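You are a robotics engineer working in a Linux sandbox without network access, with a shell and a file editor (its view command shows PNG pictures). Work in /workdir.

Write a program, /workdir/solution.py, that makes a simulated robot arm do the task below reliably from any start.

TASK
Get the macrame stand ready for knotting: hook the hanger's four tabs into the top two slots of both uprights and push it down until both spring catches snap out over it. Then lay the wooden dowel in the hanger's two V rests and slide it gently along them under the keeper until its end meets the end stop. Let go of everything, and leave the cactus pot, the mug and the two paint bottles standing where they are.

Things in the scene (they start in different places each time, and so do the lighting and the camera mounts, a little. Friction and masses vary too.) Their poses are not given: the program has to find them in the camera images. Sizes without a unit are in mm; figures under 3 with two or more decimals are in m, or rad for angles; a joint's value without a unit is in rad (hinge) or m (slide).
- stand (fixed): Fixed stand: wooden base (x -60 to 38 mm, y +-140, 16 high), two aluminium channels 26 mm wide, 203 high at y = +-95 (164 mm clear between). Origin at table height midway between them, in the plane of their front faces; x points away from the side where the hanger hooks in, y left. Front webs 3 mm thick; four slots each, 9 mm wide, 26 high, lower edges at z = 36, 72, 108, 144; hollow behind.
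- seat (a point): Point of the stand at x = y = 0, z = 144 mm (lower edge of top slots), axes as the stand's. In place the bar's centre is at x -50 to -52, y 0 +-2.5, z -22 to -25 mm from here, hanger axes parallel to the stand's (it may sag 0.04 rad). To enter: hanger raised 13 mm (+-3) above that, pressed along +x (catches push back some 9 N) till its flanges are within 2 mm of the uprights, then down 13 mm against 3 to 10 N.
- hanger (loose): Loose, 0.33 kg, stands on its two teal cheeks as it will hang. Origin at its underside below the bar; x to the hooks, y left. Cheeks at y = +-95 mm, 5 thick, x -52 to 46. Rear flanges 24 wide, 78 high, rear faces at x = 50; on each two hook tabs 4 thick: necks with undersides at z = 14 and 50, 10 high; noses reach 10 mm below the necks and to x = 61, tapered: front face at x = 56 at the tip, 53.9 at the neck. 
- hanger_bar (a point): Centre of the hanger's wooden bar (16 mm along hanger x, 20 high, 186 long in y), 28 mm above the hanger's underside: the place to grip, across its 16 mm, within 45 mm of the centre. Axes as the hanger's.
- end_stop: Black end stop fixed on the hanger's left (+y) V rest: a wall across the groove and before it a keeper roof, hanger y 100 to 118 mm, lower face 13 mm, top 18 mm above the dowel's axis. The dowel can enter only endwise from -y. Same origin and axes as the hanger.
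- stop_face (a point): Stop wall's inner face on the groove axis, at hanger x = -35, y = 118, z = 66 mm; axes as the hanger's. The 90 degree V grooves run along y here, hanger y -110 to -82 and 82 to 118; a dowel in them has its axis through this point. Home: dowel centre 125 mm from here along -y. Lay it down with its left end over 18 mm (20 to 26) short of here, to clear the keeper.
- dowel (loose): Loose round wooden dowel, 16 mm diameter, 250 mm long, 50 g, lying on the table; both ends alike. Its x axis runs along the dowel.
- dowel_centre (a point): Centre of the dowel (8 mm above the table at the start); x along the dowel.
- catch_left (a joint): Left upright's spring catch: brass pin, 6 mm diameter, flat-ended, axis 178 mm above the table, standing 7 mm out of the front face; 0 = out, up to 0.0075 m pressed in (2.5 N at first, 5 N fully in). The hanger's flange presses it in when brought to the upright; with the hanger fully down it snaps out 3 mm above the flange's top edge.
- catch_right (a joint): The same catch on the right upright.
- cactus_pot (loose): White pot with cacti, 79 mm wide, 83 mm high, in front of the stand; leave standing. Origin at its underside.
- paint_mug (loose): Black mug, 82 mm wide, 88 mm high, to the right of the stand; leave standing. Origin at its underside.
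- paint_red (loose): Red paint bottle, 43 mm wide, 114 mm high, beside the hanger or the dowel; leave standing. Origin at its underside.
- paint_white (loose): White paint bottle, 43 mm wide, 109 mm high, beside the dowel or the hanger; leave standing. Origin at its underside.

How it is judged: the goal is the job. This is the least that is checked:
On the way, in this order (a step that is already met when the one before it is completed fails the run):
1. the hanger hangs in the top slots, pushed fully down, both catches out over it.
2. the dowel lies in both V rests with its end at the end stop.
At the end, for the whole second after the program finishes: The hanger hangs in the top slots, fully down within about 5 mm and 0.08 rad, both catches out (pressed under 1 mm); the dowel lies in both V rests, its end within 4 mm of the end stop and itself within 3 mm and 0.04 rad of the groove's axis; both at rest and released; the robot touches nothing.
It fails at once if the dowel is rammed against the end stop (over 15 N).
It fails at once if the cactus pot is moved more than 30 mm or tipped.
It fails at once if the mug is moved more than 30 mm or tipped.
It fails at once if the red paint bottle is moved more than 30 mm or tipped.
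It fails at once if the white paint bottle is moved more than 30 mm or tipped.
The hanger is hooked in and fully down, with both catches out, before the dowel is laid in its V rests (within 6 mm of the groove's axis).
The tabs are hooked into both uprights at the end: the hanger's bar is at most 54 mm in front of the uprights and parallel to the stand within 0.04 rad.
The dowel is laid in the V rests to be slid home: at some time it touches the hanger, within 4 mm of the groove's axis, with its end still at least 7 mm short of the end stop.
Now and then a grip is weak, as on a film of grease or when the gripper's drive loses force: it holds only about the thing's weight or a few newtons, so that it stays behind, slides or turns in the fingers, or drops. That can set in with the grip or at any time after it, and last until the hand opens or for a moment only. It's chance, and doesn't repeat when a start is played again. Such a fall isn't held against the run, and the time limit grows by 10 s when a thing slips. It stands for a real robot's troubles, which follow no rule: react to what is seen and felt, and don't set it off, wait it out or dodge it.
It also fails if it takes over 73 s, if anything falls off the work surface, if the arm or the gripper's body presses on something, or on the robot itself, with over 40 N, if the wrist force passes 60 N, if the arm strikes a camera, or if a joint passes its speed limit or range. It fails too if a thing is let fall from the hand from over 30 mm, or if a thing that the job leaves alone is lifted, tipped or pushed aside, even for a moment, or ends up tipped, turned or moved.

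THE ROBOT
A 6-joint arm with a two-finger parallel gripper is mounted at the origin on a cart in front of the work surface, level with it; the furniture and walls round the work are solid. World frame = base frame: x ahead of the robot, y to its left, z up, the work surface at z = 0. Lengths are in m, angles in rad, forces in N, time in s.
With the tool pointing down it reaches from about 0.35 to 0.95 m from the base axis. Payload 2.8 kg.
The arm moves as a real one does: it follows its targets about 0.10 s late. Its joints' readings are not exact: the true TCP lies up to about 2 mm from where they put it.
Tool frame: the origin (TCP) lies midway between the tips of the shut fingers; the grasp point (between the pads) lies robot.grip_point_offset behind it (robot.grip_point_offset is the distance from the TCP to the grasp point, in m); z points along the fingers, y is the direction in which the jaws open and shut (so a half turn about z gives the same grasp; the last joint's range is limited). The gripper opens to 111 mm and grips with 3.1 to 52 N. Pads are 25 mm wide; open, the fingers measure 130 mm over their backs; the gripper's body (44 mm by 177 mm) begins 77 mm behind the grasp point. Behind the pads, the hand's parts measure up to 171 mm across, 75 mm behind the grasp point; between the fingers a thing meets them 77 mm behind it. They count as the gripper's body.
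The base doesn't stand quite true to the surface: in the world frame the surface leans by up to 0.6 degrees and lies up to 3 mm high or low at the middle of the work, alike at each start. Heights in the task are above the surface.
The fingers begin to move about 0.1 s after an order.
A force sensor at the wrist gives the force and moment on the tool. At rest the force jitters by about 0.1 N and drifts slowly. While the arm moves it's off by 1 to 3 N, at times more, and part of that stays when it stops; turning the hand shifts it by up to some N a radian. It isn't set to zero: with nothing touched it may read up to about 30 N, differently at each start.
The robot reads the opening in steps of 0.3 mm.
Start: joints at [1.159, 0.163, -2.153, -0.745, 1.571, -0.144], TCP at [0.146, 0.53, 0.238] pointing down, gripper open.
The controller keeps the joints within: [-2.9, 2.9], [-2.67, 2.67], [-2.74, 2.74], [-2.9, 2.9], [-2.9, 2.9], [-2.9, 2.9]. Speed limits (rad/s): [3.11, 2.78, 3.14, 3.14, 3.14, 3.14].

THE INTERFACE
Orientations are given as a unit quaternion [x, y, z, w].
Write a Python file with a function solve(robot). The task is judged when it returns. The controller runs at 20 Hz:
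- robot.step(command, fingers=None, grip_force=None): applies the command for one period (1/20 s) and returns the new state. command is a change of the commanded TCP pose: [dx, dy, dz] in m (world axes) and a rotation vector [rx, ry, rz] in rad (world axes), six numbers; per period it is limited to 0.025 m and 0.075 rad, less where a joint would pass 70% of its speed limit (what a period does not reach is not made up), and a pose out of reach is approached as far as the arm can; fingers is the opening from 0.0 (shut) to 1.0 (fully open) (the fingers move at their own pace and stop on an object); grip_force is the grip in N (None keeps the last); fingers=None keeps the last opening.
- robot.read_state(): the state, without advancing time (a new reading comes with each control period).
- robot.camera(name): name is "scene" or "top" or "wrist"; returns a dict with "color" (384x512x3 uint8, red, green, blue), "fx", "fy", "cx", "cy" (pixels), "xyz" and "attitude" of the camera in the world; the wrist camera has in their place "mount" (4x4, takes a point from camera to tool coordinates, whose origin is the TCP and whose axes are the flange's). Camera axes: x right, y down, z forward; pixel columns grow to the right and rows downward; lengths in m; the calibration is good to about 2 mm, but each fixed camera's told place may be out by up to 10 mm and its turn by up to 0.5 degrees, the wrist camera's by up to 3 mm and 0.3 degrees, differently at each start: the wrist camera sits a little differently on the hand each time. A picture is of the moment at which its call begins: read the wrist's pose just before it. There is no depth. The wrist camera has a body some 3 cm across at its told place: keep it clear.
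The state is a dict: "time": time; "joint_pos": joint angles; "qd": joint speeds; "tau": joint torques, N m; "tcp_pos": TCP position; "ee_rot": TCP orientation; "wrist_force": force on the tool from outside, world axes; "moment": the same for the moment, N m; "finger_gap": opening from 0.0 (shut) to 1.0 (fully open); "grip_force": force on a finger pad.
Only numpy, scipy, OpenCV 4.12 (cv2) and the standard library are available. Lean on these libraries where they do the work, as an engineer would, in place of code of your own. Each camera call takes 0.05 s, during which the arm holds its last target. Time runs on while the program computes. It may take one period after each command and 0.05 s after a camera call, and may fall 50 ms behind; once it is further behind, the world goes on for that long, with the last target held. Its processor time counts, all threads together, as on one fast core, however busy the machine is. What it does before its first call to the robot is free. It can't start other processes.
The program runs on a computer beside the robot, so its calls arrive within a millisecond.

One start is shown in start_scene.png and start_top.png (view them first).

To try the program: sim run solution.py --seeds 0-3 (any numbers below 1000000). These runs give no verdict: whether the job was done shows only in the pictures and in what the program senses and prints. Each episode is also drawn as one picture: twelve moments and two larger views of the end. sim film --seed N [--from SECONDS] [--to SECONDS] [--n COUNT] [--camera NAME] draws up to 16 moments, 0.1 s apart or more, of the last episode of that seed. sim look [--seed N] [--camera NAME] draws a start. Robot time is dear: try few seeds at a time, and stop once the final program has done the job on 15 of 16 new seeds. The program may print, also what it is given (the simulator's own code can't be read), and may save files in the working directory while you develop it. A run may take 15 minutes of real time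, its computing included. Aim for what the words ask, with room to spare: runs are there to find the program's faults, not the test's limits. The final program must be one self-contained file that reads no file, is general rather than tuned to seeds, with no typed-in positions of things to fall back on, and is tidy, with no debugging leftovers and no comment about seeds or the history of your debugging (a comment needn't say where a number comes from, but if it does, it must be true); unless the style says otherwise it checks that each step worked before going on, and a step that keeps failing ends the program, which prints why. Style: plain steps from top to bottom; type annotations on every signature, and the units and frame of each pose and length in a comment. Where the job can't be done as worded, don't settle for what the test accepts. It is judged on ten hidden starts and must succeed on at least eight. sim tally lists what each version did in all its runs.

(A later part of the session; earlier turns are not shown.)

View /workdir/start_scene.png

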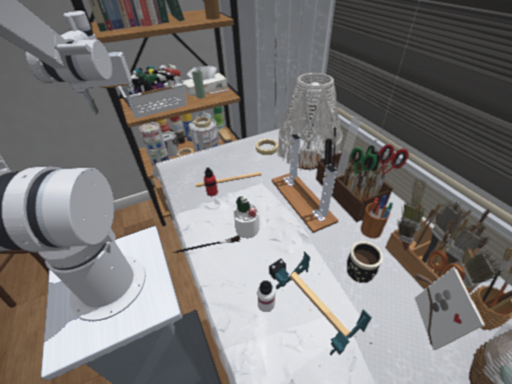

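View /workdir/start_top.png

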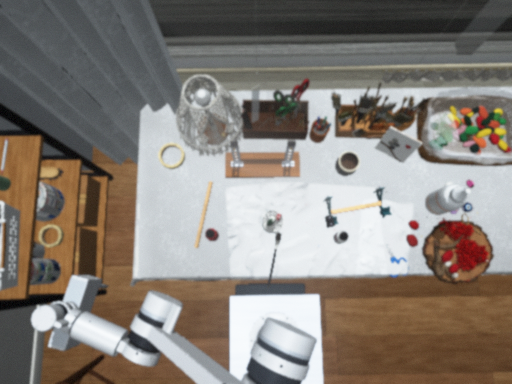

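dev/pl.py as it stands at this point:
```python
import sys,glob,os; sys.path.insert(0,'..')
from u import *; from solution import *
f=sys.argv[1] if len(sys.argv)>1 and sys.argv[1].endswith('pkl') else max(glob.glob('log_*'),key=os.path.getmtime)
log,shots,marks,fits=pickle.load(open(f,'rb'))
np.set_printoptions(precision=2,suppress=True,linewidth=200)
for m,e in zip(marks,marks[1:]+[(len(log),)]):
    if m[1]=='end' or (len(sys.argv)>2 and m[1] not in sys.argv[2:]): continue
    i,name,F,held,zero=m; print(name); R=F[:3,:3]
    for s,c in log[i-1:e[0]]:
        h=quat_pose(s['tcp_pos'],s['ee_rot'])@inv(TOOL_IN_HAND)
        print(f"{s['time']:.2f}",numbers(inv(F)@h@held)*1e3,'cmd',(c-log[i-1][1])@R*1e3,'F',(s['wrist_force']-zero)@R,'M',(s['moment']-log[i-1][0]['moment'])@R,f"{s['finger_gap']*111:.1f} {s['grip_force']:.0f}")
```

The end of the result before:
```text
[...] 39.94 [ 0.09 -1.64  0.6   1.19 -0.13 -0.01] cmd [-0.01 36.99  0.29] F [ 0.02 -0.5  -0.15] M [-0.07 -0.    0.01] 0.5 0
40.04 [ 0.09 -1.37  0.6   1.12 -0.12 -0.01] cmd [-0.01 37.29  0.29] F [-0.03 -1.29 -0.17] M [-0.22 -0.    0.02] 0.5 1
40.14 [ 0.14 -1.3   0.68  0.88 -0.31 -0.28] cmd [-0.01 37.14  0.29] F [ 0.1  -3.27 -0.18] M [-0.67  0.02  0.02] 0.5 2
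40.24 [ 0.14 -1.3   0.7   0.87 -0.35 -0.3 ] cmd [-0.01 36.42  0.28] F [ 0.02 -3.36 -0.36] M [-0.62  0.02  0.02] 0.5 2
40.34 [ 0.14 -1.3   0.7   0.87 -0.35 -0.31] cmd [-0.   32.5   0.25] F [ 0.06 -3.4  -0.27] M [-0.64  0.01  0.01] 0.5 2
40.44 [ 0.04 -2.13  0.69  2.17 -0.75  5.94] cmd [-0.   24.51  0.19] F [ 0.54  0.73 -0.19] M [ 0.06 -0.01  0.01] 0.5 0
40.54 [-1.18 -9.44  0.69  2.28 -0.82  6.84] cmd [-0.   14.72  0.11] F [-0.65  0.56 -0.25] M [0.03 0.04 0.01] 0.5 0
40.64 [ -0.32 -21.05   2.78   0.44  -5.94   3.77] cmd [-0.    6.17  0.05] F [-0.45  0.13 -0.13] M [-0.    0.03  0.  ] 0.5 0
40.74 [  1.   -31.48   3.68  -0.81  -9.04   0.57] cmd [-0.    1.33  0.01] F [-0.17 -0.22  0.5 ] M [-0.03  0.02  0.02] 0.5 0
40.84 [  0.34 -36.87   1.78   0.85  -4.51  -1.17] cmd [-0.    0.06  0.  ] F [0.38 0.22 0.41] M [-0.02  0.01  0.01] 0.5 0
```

View /workdir/pics/film_10_2.png

```bash
cd /workdir/dev; for f in log_99386_19536.pkl log_81352_19536.pkl; do python3 pl.py $f insert | awk 'NR%3==0' | cut -c1-150 | tail -n +8;  python3 pl.py $f touch lay | cut -c1-150 | awk 'NR%3==0'; done
```

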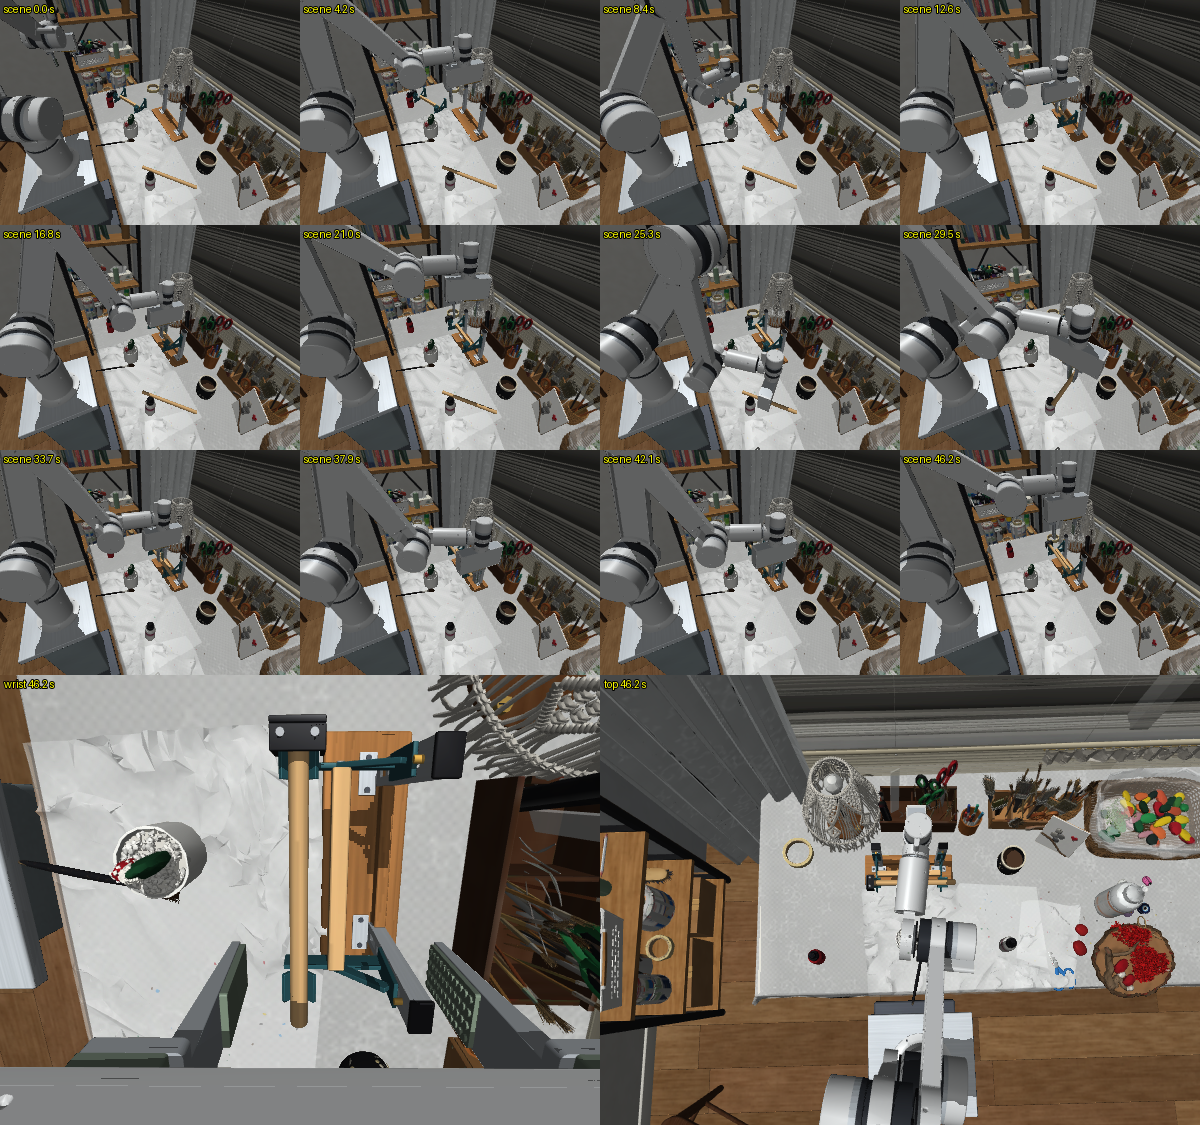

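```text
13.88 [-15.73   0.31   0.52   1.01  -6.74   0.  ] cmd [15.  0. -0.] F [ 0.19  0.4  -0.09] M [-0.01  0.02  0.  ] 15.7 52
14.03 [-14.12   0.31   0.4    1.03  -6.47   0.01] cmd [16.04  0.   -0.  ] F [ 0.17  0.08 -0.37] M [ 0.   -0.   -0.01] 15.7 52
14.18 [-13.16   0.32   0.35   1.05  -6.26  -0.  ] cmd [17.07  0.   -0.  ] F [ 0.16  0.32 -0.06] M [-0.01  0.01  0.  ] 15.7 52
14.33 [-12.11   0.32   0.38   1.05  -6.31  -0.01] cmd [18.11  0.   -0.  ] F [0.14 0.7  0.08] M [-0.01  0.01  0.  ] 15.7 52
14.48 [-11.09   0.32   0.33   1.05  -6.22  -0.01] cmd [19.15  0.   -0.  ] F [-0.07  0.29  0.07] M [0.01 0.01 0.01] 15.7 52
14.63 [-10.06   0.32   0.31   1.05  -6.18  -0.01] cmd [20.18  0.   -0.  ] F [0.09 0.37 0.23] M [0.   0.01 0.02] 15.7 52
14.78 [-9.02  0.32  0.31  1.06 -6.18 -0.01] cmd [21.22  0.   -0.  ] F [-0.08  0.38 -0.19] M [0.01 0.02 0.01] 15.7 52
14.93 [-8.34  0.35  0.06  1.06 -5.32 -0.34] cmd [22.25 -0.   -0.  ] F [-4.02  0.04  1.01] M [-0.11  0.54 -0.11] 15.7 52
15.08 [-7.43  0.28 -0.    1.11 -5.12 -0.28] cmd [23.29 -0.    0.  ] F [-5.86  0.54  1.62] M [-0.05  0.76 -0.01] 15.7 52
15.23 [-6.44  0.23 -0.04  1.21 -5.01 -0.24] cmd [24.33 -0.   -0.  ] F [-6.3   1.59  2.12] M [0.19 0.81 0.04] 15.7 52
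15.38 [-5.47  0.17 -0.07  1.31 -4.9  -0.2 ] cmd [25.36 -0.   -0.  ] F [-6.92  3.12  2.41] M [0.4  0.89 0.1 ] 15.7 52
15.53 [-4.5   0.24 -0.1   1.14 -4.77  0.13] cmd [26.4 -0.  -0. ] F [-7.78  0.64  2.81] M [0.01 0.98 0.02] 15.7 52
15.68 [-3.51  0.29 -0.13  1.05 -4.68  0.38] cmd [27.44 -0.    0.  ] F [-8.03 -0.4   3.07] M [-0.21  1.07 -0.05] 15.7 52
15.83 [-2.53  0.3  -0.16  1.06 -4.57 -0.04] cmd [28.47 -0.    0.  ] F [-8.93 -0.38  3.36] M [-0.21  1.15 -0.05] 15.7 52
15.98 [-1.73  0.37 -0.29  1.13 -4.07 -0.28] cmd [29.51 -0.    0.  ] F [-16.33   0.68   8.32] M [-0.01  2.46 -0.17] 15.7 52
16.13 [-1.79  0.41 -0.56  1.14 -3.17 -0.31] cmd [28.58 -0.   -0.7 ] F [-17.12  -0.54   9.39] M [-0.19  2.58 -0.06] 15.7 52
16.28 [-1.83  0.44 -0.84  1.27 -2.76 -0.31] cmd [28.24 -0.   -1.75] F [-10.6   0.1   6.2] M [-0.07  1.35 -0.08] 15.7 52
16.43 [-2.31  0.48 -2.31  1.55 -0.14 -0.3 ] cmd [27.89 -0.   -2.79] F [-8.94  0.39  5.25] M [ 0.02  1.05 -0.  ] 15.7 52
16.58 [-2.7   0.51 -3.5   1.73  1.97 -0.32] cmd [27.85 -0.   -3.82] F [-8.79  0.32  5.32] M [-0.01  1.03 -0.01] 15.7 52
16.73 [-3.13  0.53 -4.76  1.93  4.25 -0.33] cmd [27.81 -0.   -4.85] F [-8.68  0.02  4.96] M [-0.    1.01 -0.  ] 15.7 52
16.88 [-3.57  0.56 -6.06  2.15  6.55 -0.35] cmd [27.77 -0.   -5.88] F [-8.49 -0.06  5.3 ] M [-0.    0.96  0.01] 15.7 52
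17.03 [-3.27  0.53 -6.86  2.24  7.55 -0.36] cmd [27.73 -0.   -6.91] F [-8.23  0.16  4.77] M [ 0.01  0.97 -0.01] 15.7 52
17.18 [-3.35  0.54 -7.91  2.41  9.21 -0.36] cmd [27.69 -0.   -7.94] F [-9.    0.33  4.67] M [0.06 0.98 0.01] 15.7 52
17.33 [-2.97  0.49 -8.84  2.53 10.31 -0.39] cmd [27.64 -0.   -8.97] F [-0.    0.57  0.01] M [ 0.01 -0.02 -0.  ] 15.7 52
17.48 [-3.05  0.49 -9.91  2.68 12.   -0.41] cmd [ 27.6  -0.  -10. ] F [ 0.54  0.35 -0.03] M [-0.02 -0.09  0.02] 15.7 52
17.63 [ -2.88   0.47 -10.69   2.75  12.62  -0.42] cmd [ 27.56  -0.   -11.03] F [-0.2   0.46  0.43] M [ 0.05  0.   -0.02] 15.7 52
17.78 [ -2.68   0.46 -11.37   2.23  12.28  -0.21] cmd [ 27.52  -0.   -12.06] F [-1.92 -0.65  3.62] M [-0.41  0.11 -0.09] 15.7 52
17.93 [ -2.27   0.53 -11.86   1.06  12.28   0.49] cmd [ 27.48  -0.   -13.09] F [-7.71 -1.81 10.39] M [-0.54  0.78 -0.15] 15.7 52
18.08 [ -1.99   0.58 -12.39   1.04  12.46   0.67] cmd [ 27.44  -0.   -14.12] F [-15.04  -1.78  18.76] M [-0.46  2.32 -0.05] 15.7 52
18.52 [ -2.04   0.58 -12.63   0.84  12.78   0.76] cmd [ 27.47  -0.   -13.42] F [-18.35  -1.84  22.58] M [-0.47  2.96 -0.07] 15.7 52
18.67 [ -1.44   0.62 -12.31   1.09  11.85   0.82] cmd [ 27.47  -0.   -13.42] F [0.27 0.4  2.81] M [ 0.03  0.01 -0.  ] 29.1 0
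25.27 [-0.17 -1.57  5.2  -2.16 -0.84  0.08] cmd [ 0.   -0.   -0.39] F [0.07 0.14 0.28] M [0.01 0.01 0.  ] 44.0 0
25.42 [-0.36 -0.21  6.12  2.01 -0.43  0.19] cmd [-0.   -0.   -1.57] F [ 0.3  -0.06  0.29] M [0.01 0.01 0.01] 44.0 0
25.57 [-0.42  0.48  5.92  4.1  -0.22  0.19] cmd [-0.   -0.   -2.75] F [ 0.26 -0.15  0.97] M [-0.01 -0.    0.  ] 44.0 0
25.72 [-0.37 -0.04  3.76  2.12 -0.42  0.19] cmd [-0.   -0.   -3.93] F [0.39 0.21 0.62] M [-0.01  0.    0.03] 44.0 0
25.87 [-0.36 -0.19  2.24  1.5  -0.48  0.19] cmd [-0.   -0.   -5.11] F [-0.05  0.32  0.44] M [-0.02 -0.    0.01] 44.0 0
26.02 [-0.36 -0.15  1.1   1.62 -0.46  0.19] cmd [-0.   -0.   -6.29] F [0.19 0.26 0.87] M [-0.   -0.02  0.01] 44.0 0
26.17 [-0.36 -0.15 -0.09  1.6  -0.46  0.19] cmd [-0.   -0.   -7.46] F [0.25 0.5  0.32] M [-0.01 -0.01 -0.  ] 44.0 0
26.32 [-0.36 -0.16 -1.3   1.54 -0.47  0.19] cmd [-0.   -0.   -8.64] F [0.37 0.18 0.31] M [-0.02  0.   -0.01] 44.0 0
26.47 [-0.36 -0.16 -2.48  1.53 -0.47  0.19] cmd [-0.   -0.   -9.82] F [0.34 0.09 0.53] M [ 0.   -0.    0.02] 44.0 0
26.62 [-0.36 -0.16 -3.66  1.54 -0.47  0.19] cmd [ -0.  -0. -11.] F [0.54 0.32 0.37] M [-0.01  0.01  0.01] 44.0 0
26.77 [-0.34 -0.34 -4.65  0.92 -0.53  0.19] cmd [ -0.  -0. -11.] F [0.63 0.3  0.64] M [-0.01 -0.01  0.01] 41.4 0
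26.92 [-0.34 -0.32 -4.65  1.02 -0.52  0.19] cmd [ -0.  -0. -11.] F [0.68 0.19 0.6 ] M [-0.01 -0.01  0.02] 24.6 0
27.07 [-0.34 -0.32 -4.66  1.   -0.53  0.19] cmd [ -0.  -0. -11.] F [0.65 0.16 0.01] M [-0.01  0.01  0.02] 15.7 12
32.27 [-0.09  0.11 11.66  1.98  2.1  -0.64] cmd [0. 0. 0.] F [0. 0. 0.] M [0. 0. 0.] 15.7 12
32.42 [ 0.55  0.02 12.29  1.52 -0.81 -0.65] cmd [ 0.   -0.   -1.17] F [-0.09  0.09  0.37] M [-0.   -0.01  0.  ] 15.7 12
32.57 [ 0.44  0.03 12.16  1.25 -2.52 -0.66] cmd [-0.   -0.   -2.34] F [-0.28  0.09  0.31] M [ 0.01 -0.01  0.02] 15.7 12
32.72 [ 0.25  0.05 10.33  1.46 -1.19 -0.69] cmd [ 0.   -0.   -3.51] F [-0.26  0.18  0.28] M [ 0.   -0.02  0.02] 15.7 12
32.87 [ 0.14  0.05  8.65  1.61 -0.23 -0.72] cmd [-0.   -0.   -4.68] F [-0.28  0.08  0.19] M [-0.01  0.01  0.  ] 15.7 12
33.02 [ 0.17  0.04  7.51  1.6  -0.3  -0.74] cmd [-0.   -0.   -5.85] F [-0.29  0.14  0.45] M [-0.   -0.01  0.  ] 15.7 12
33.17 [ 0.18  0.45  6.35  1.59 -0.32  0.05] cmd [ 0.   -0.   -7.02] F [-0.31  0.07  0.33] M [ 0.   -0.02  0.01] 15.7 12
33.32 [ 0.17  0.72  5.15  1.6  -0.25  0.56] cmd [-0.  -0.  -8.2] F [-0.27  0.25  0.12] M [-0.   -0.01  0.01] 15.7 12
33.47 [ 0.16  0.72  3.96  1.6  -0.23  0.55] cmd [ 0.   -0.   -9.37] F [-0.05  0.06  0.38] M [-0.    0.    0.01] 15.7 12
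33.62 [ 0.17  0.7   2.8   1.6  -0.24  0.52] cmd [  0.    -0.   -10.54] F [-0.29  0.11  0.5 ] M [-0.01  0.   -0.  ] 15.7 12
33.77 [ 0.17  0.69  1.62  1.6  -0.24  0.51] cmd [ -0.    -0.   -11.71] F [-0.1   0.16  0.55] M [0.   0.   0.02] 15.7 12
33.92 [ 0.17  0.68  0.46  1.58 -0.26  0.5 ] cmd [  0.    -0.   -12.88] F [-1.47 -0.2   1.65] M [0.   0.22 0.02] 15.7 12
34.07 [-0.05  0.67 -0.39  1.47 -0.02  0.49] cmd [  0.    -0.   -12.47] F [-10.67  -0.27  11.84] M [-0.05  2.14  0.02] 15.7 12
34.22 [-0.03  0.71 -0.41  1.63 -0.03  0.49] cmd [  0.    -0.   -12.47] F [0.17 0.17 0.66] M [ 0. -0. -0.] 23.3 0
14.07 [-15.66   0.32   0.53   1.21  -6.73  -0.  ] cmd [15. -0.  0.] F [ 0.52  0.14 -0.13] M [ 0.01  0.01 -0.03] 15.7 52
14.22 [-14.04   0.35   0.41   1.29  -6.47   0.05] cmd [16.04 -0.    0.  ] F [ 0.31  0.   -0.16] M [ 0.    0.02 -0.02] 15.7 52
14.38 [-13.09   0.36   0.35   1.36  -6.26  -0.  ] cmd [17.07 -0.    0.  ] F [ 0.03  0.13 -0.07] M [ 0.01  0.01 -0.03] 15.7 52
14.53 [-12.04   0.34   0.39   1.34  -6.31  -0.02] cmd [18.11 -0.    0.  ] F [0.19 0.08 0.04] M [ 0.02  0.02 -0.  ] 15.7 52
14.68 [-10.96   0.52   0.34   2.05  -6.45  -0.02] cmd [19.15 -0.    0.  ] F [-0.01  0.32 -0.05] M [ 0.01  0.02 -0.01] 15.7 52
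14.82 [-9.93  0.52  0.32  2.06 -6.42 -0.01] cmd [20.18 -0.    0.  ] F [ 0.18 -0.24 -0.03] M [ 0.02  0.02 -0.02] 15.7 52
14.97 [-8.89  0.52  0.32  2.05 -6.41 -0.01] cmd [21.22 -0.    0.  ] F [ 0.14 -0.21 -0.16] M [ 0.    0.01 -0.01] 15.7 52
15.12 [-8.16  0.6   0.08  2.26 -5.69 -0.51] cmd [22.25 -0.   -0.  ] F [-2.51  0.41  0.33] M [ 0.01  0.36 -0.24] 15.7 52
15.28 [-7.31  0.49 -0.03  2.26 -5.32 -0.09] cmd [23.29 -0.    0.  ] F [-5.47 -0.67  0.95] M [-0.12  0.77 -0.07] 15.7 52
15.43 [-6.33  0.49 -0.07  2.29 -5.19 -0.26] cmd [24.33  0.    0.  ] F [-6.2  -0.04  1.25] M [-0.11  0.84 -0.06] 15.7 52
15.57 [-5.34  0.48 -0.1   2.29 -5.09  0.05] cmd [25.36  0.   -0.  ] F [-6.83 -0.37  1.32] M [-0.12  0.95 -0.08] 15.7 52
15.72 [-4.37  0.48 -0.13  2.3  -4.97  0.09] cmd [26.4  0.   0. ] F [-7.55 -0.63  1.83] M [-0.14  1.03 -0.09] 15.7 52
15.88 [-3.39  0.49 -0.16  2.33 -4.86 -0.1 ] cmd [27.44  0.   -0.  ] F [-8.17 -0.51  2.15] M [-0.15  1.09 -0.08] 15.7 52
16.02 [-2.41  0.49 -0.2   2.36 -4.74 -0.29] cmd [28.47  0.   -0.  ] F [-9.08 -0.44  2.07] M [-0.12  1.17 -0.07] 15.7 52
16.18 [-1.54  0.6  -0.31  2.57 -4.39 -0.82] cmd [29.51  0.    0.  ] F [-12.91   2.09   5.3 ] M [ 0.32  1.79 -0.27] 15.7 52
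16.32 [-1.55  0.69 -0.75  2.78 -2.75 -0.8 ] cmd [29.04  0.   -0.35] F [-21.25   0.24  10.34] M [ 0.06  3.36 -0.24] 15.7 52
16.48 [-1.56  0.7  -0.76  2.79 -2.74 -0.8 ] cmd [28.7  0.  -1.4] F [-21.25   0.06  10.41] M [ 0.05  3.34 -0.24] 15.7 52
16.62 [-1.77  0.82 -1.8   3.49 -1.25 -0.76] cmd [28.36  0.   -2.45] F [-9.36 -1.42  4.95] M [-0.2   1.2  -0.17] 15.7 52
16.77 [-2.19  0.99 -3.23  4.35  1.   -0.71] cmd [28.22  0.   -3.48] F [-8.78 -0.25  4.58] M [-0.05  1.04 -0.06] 15.7 52
16.93 [-2.56  1.12 -4.46  5.04  2.97 -0.71] cmd [28.18  0.   -4.51] F [-8.59 -0.11  5.01] M [-0.03  0.98 -0.06] 15.7 52
17.07 [-2.8   1.21 -5.65  5.7   4.77 -0.7 ] cmd [28.14  0.   -5.54] F [-8.57  0.37  4.99] M [ 0.05  0.97 -0.04] 15.7 52
17.23 [-2.49  1.04 -6.39  5.69  5.61 -0.68] cmd [28.1   0.   -6.57] F [-8.77  0.54  4.94] M [ 0.07  1.   -0.  ] 15.7 52
17.38 [-2.61  0.95 -7.46  5.78  7.27 -0.71] cmd [28.06  0.   -7.6 ] F [-8.64  0.55  5.1 ] M [ 0.01  0.97 -0.04] 15.7 52
17.52 [-2.72  0.8  -8.49  5.59  8.94 -0.69] cmd [28.02  0.   -8.63] F [-8.29  0.85  4.66] M [ 0.05  0.94 -0.02] 15.7 52
17.68 [-2.68  1.15 -9.66  5.54 10.74  0.29] cmd [27.98  0.   -9.66] F [-4.41 -0.56  2.63] M [0.09 0.55 0.27] 15.7 52
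17.82 [ -2.46   1.1  -10.51   4.12  12.24  -0.24] cmd [ 27.94   0.   -10.69] F [-1.07  0.05  1.03] M [-0.05  0.13 -0.14] 15.7 52
17.98 [ -2.6    0.98 -11.55   3.68  14.02  -0.08] cmd [ 27.9    0.   -11.72] F [-0.55  0.53  1.89] M [-0.06  0.01 -0.14] 15.7 52
18.12 [ -2.32   0.76 -12.14   2.53  13.6    0.09] cmd [ 27.86   0.   -12.75] F [-3.06  1.48  4.48] M [ 0.07  0.36 -0.19] 15.7 52
18.27 [ -1.93   0.66 -12.61   2.19  13.32   0.24] cmd [ 27.82   0.   -13.78] F [-8.    2.42  9.05] M [ 0.35  0.92 -0.21] 15.7 52
18.43 [ -1.81   0.69 -13.12   1.99  14.01  -0.18] cmd [ 27.82   0.   -13.77] F [-18.1    6.02  21.63] M [ 1.07  2.83 -0.29] 15.7 52
18.95 [ -1.68   0.64 -13.1    1.59  13.99   0.06] cmd [ 27.82   0.   -13.77] F [0.21 0.04 4.67] M [ 0.08  0.03 -0.01] 18.3 0
19.10 [ -0.93   0.37 -12.57   1.13  12.69   0.04] cmd [ 27.82   0.   -13.77] F [ 0.18 -0.29  4.23] M [ 0.05  0.03 -0.01] 35.1 0
24.50 [-0.79  0.49  5.28  1.9   3.06  0.09] cmd [-0.   -0.   -0.39] F [ 0.19 -0.08  0.17] M [-0.    0.01  0.01] 44.0 0
24.65 [ 0.42  0.18  6.15  0.93 -0.72  0.12] cmd [ 0.    0.   -1.57] F [0.24 0.04 0.35] M [-0.01  0.01  0.  ] 44.0 0
24.80 [ 1.03  0.03  5.93  0.44 -2.62  0.14] cmd [-0.    0.   -2.75] F [ 0.16 -0.16  0.62] M [-0.01  0.01  0.  ] 44.0 0
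24.95 [ 0.51  0.16  3.77  0.94 -0.71  0.15] cmd [ 0.    0.   -3.93] F [-0.26 -0.06  0.11] M [0.01 0.01 0.02] 44.0 0
25.10 [ 0.35  0.2   2.24  1.09 -0.1   0.16] cmd [-0.    0.   -5.11] F [-0.06 -0.23  0.37] M [-0.01  0.01  0.  ] 44.0 0
25.25 [ 0.4   0.19  1.1   1.06 -0.22  0.16] cmd [-0.    0.   -6.29] F [-0.27  0.04  0.13] M [ 0.01  0.01 -0.  ] 44.0 0
25.40 [ 0.39  0.2  -0.09  1.07 -0.19  0.17] cmd [ 0.    0.   -7.46] F [-0.17 -0.12  0.19] M [0.01 0.01 0.02] 44.0 0
25.55 [ 0.37  0.2  -1.3   1.08 -0.13  0.17] cmd [-0.    0.   -8.64] F [-0.24 -0.36  0.38] M [-0.01  0.02  0.01] 44.0 0
25.70 [ 0.37  0.2  -2.48  1.09 -0.12  0.17] cmd [ 0.    0.   -9.82] F [ 0.18 -0.34  0.41] M [-0.01 -0.    0.01] 44.0 0
25.85 [ 0.37  0.2  -3.66  1.09 -0.13  0.17] cmd [ -0.   0. -11.] F [ 0.08 -0.34  0.56] M [-0.01  0.01  0.02] 44.0 0
26.00 [ 0.21  0.24 -4.65  1.23  0.45  0.17] cmd [ -0.   0. -11.] F [-0.17  0.13  0.65] M [0.   0.   0.01] 41.4 0
26.15 [ 0.23  0.24 -4.65  1.21  0.36  0.17] cmd [ -0.   0. -11.] F [ 0.21 -0.11  0.68] M [0.01 0.01 0.02] 24.6 0
26.30 [ 0.22  0.24 -4.66  1.21  0.38  0.17] cmd [ -0.   0. -11.] F [0.45 0.07 0.09] M [-0.    0.    0.01] 15.7 12
30.20 [-0.03  0.47 11.67  2.46  1.93  0.  ] cmd [0. 0. 0.] F [0. 0. 0.] M [0. 0. 0.] 15.7 12
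30.35 [ 0.55  0.23 12.28  1.35 -0.67  0.01] cmd [-0.  -0.  -1.2] F [0.16 0.27 0.04] M [ 0.01 -0.   -0.  ] 15.7 12
30.50 [ 0.47  0.26 12.1   0.72 -2.16  0.02] cmd [-0.  -0.  -2.4] F [0.03 0.26 0.11] M [ 0.01 -0.01  0.  ] 15.7 12
30.65 [ 0.28  0.33 10.19  1.24 -0.93  0.01] cmd [-0.  -0.  -3.6] F [0.15 0.28 0.34] M [-0.    0.    0.02] 15.7 12
30.80 [ 0.2   0.36  8.52  1.57 -0.17  0.01] cmd [-0.  -0.  -4.8] F [0.15 0.11 0.58] M [-0.    0.01  0.  ] 15.7 12
30.95 [ 0.23  0.35  7.37  1.52 -0.27  0.01] cmd [-0. -0. -6.] F [0.36 0.23 0.34] M [ 0.01 -0.    0.01] 15.7 12
31.10 [ 0.24  0.34  6.19  1.51 -0.3   0.01] cmd [-0.  -0.  -7.2] F [ 0.33 -0.01  0.21] M [0. 0. 0.] 15.7 12
31.25 [ 0.23  0.34  4.96  1.53 -0.25  0.01] cmd [-0.  -0.  -8.4] F [ 0.25 -0.28  0.42] M [-0.01 -0.01  0.02] 15.7 12
31.40 [ 0.23  0.34  3.75  1.53 -0.24  0.01] cmd [-0.  -0.  -9.6] F [-0.07 -0.16  0.11] M [-0.01  0.   -0.  ] 15.7 12
31.55 [ 0.23  0.33  2.55  1.53 -0.24  0.01] cmd [ -0.   -0.  -10.8] F [-0.15 -0.26  0.32] M [-0.01  0.    0.02] 15.7 12
31.70 [ 0.23  0.33  1.35  1.53 -0.24  0.01] cmd [ -0.  -0. -12.] F [-0.04 -0.12  0.39] M [-0.03  0.    0.01] 15.7 12
31.85 [ 0.29  0.3   0.24  1.42 -0.47 -0.01] cmd [ -0.   -0.  -13.2] F [-0.67  0.37  1.81] M [ 0.    0.16 -0.05] 15.7 12
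32.00 [ 0.1   0.23 -0.58  0.91 -0.14  0.  ] cmd [ -0.   -0.  -12.8] F [-9.08  3.17 11.09] M [ 0.59  1.79 -0.05] 15.7 12
32.15 [ 0.12  0.22 -0.6   0.97 -0.14  0.01] cmd [ -0.   -0.  -12.8] F [-0.08 -0.28  0.92] M [-0.03  0.    0.01] 23.3 0
```

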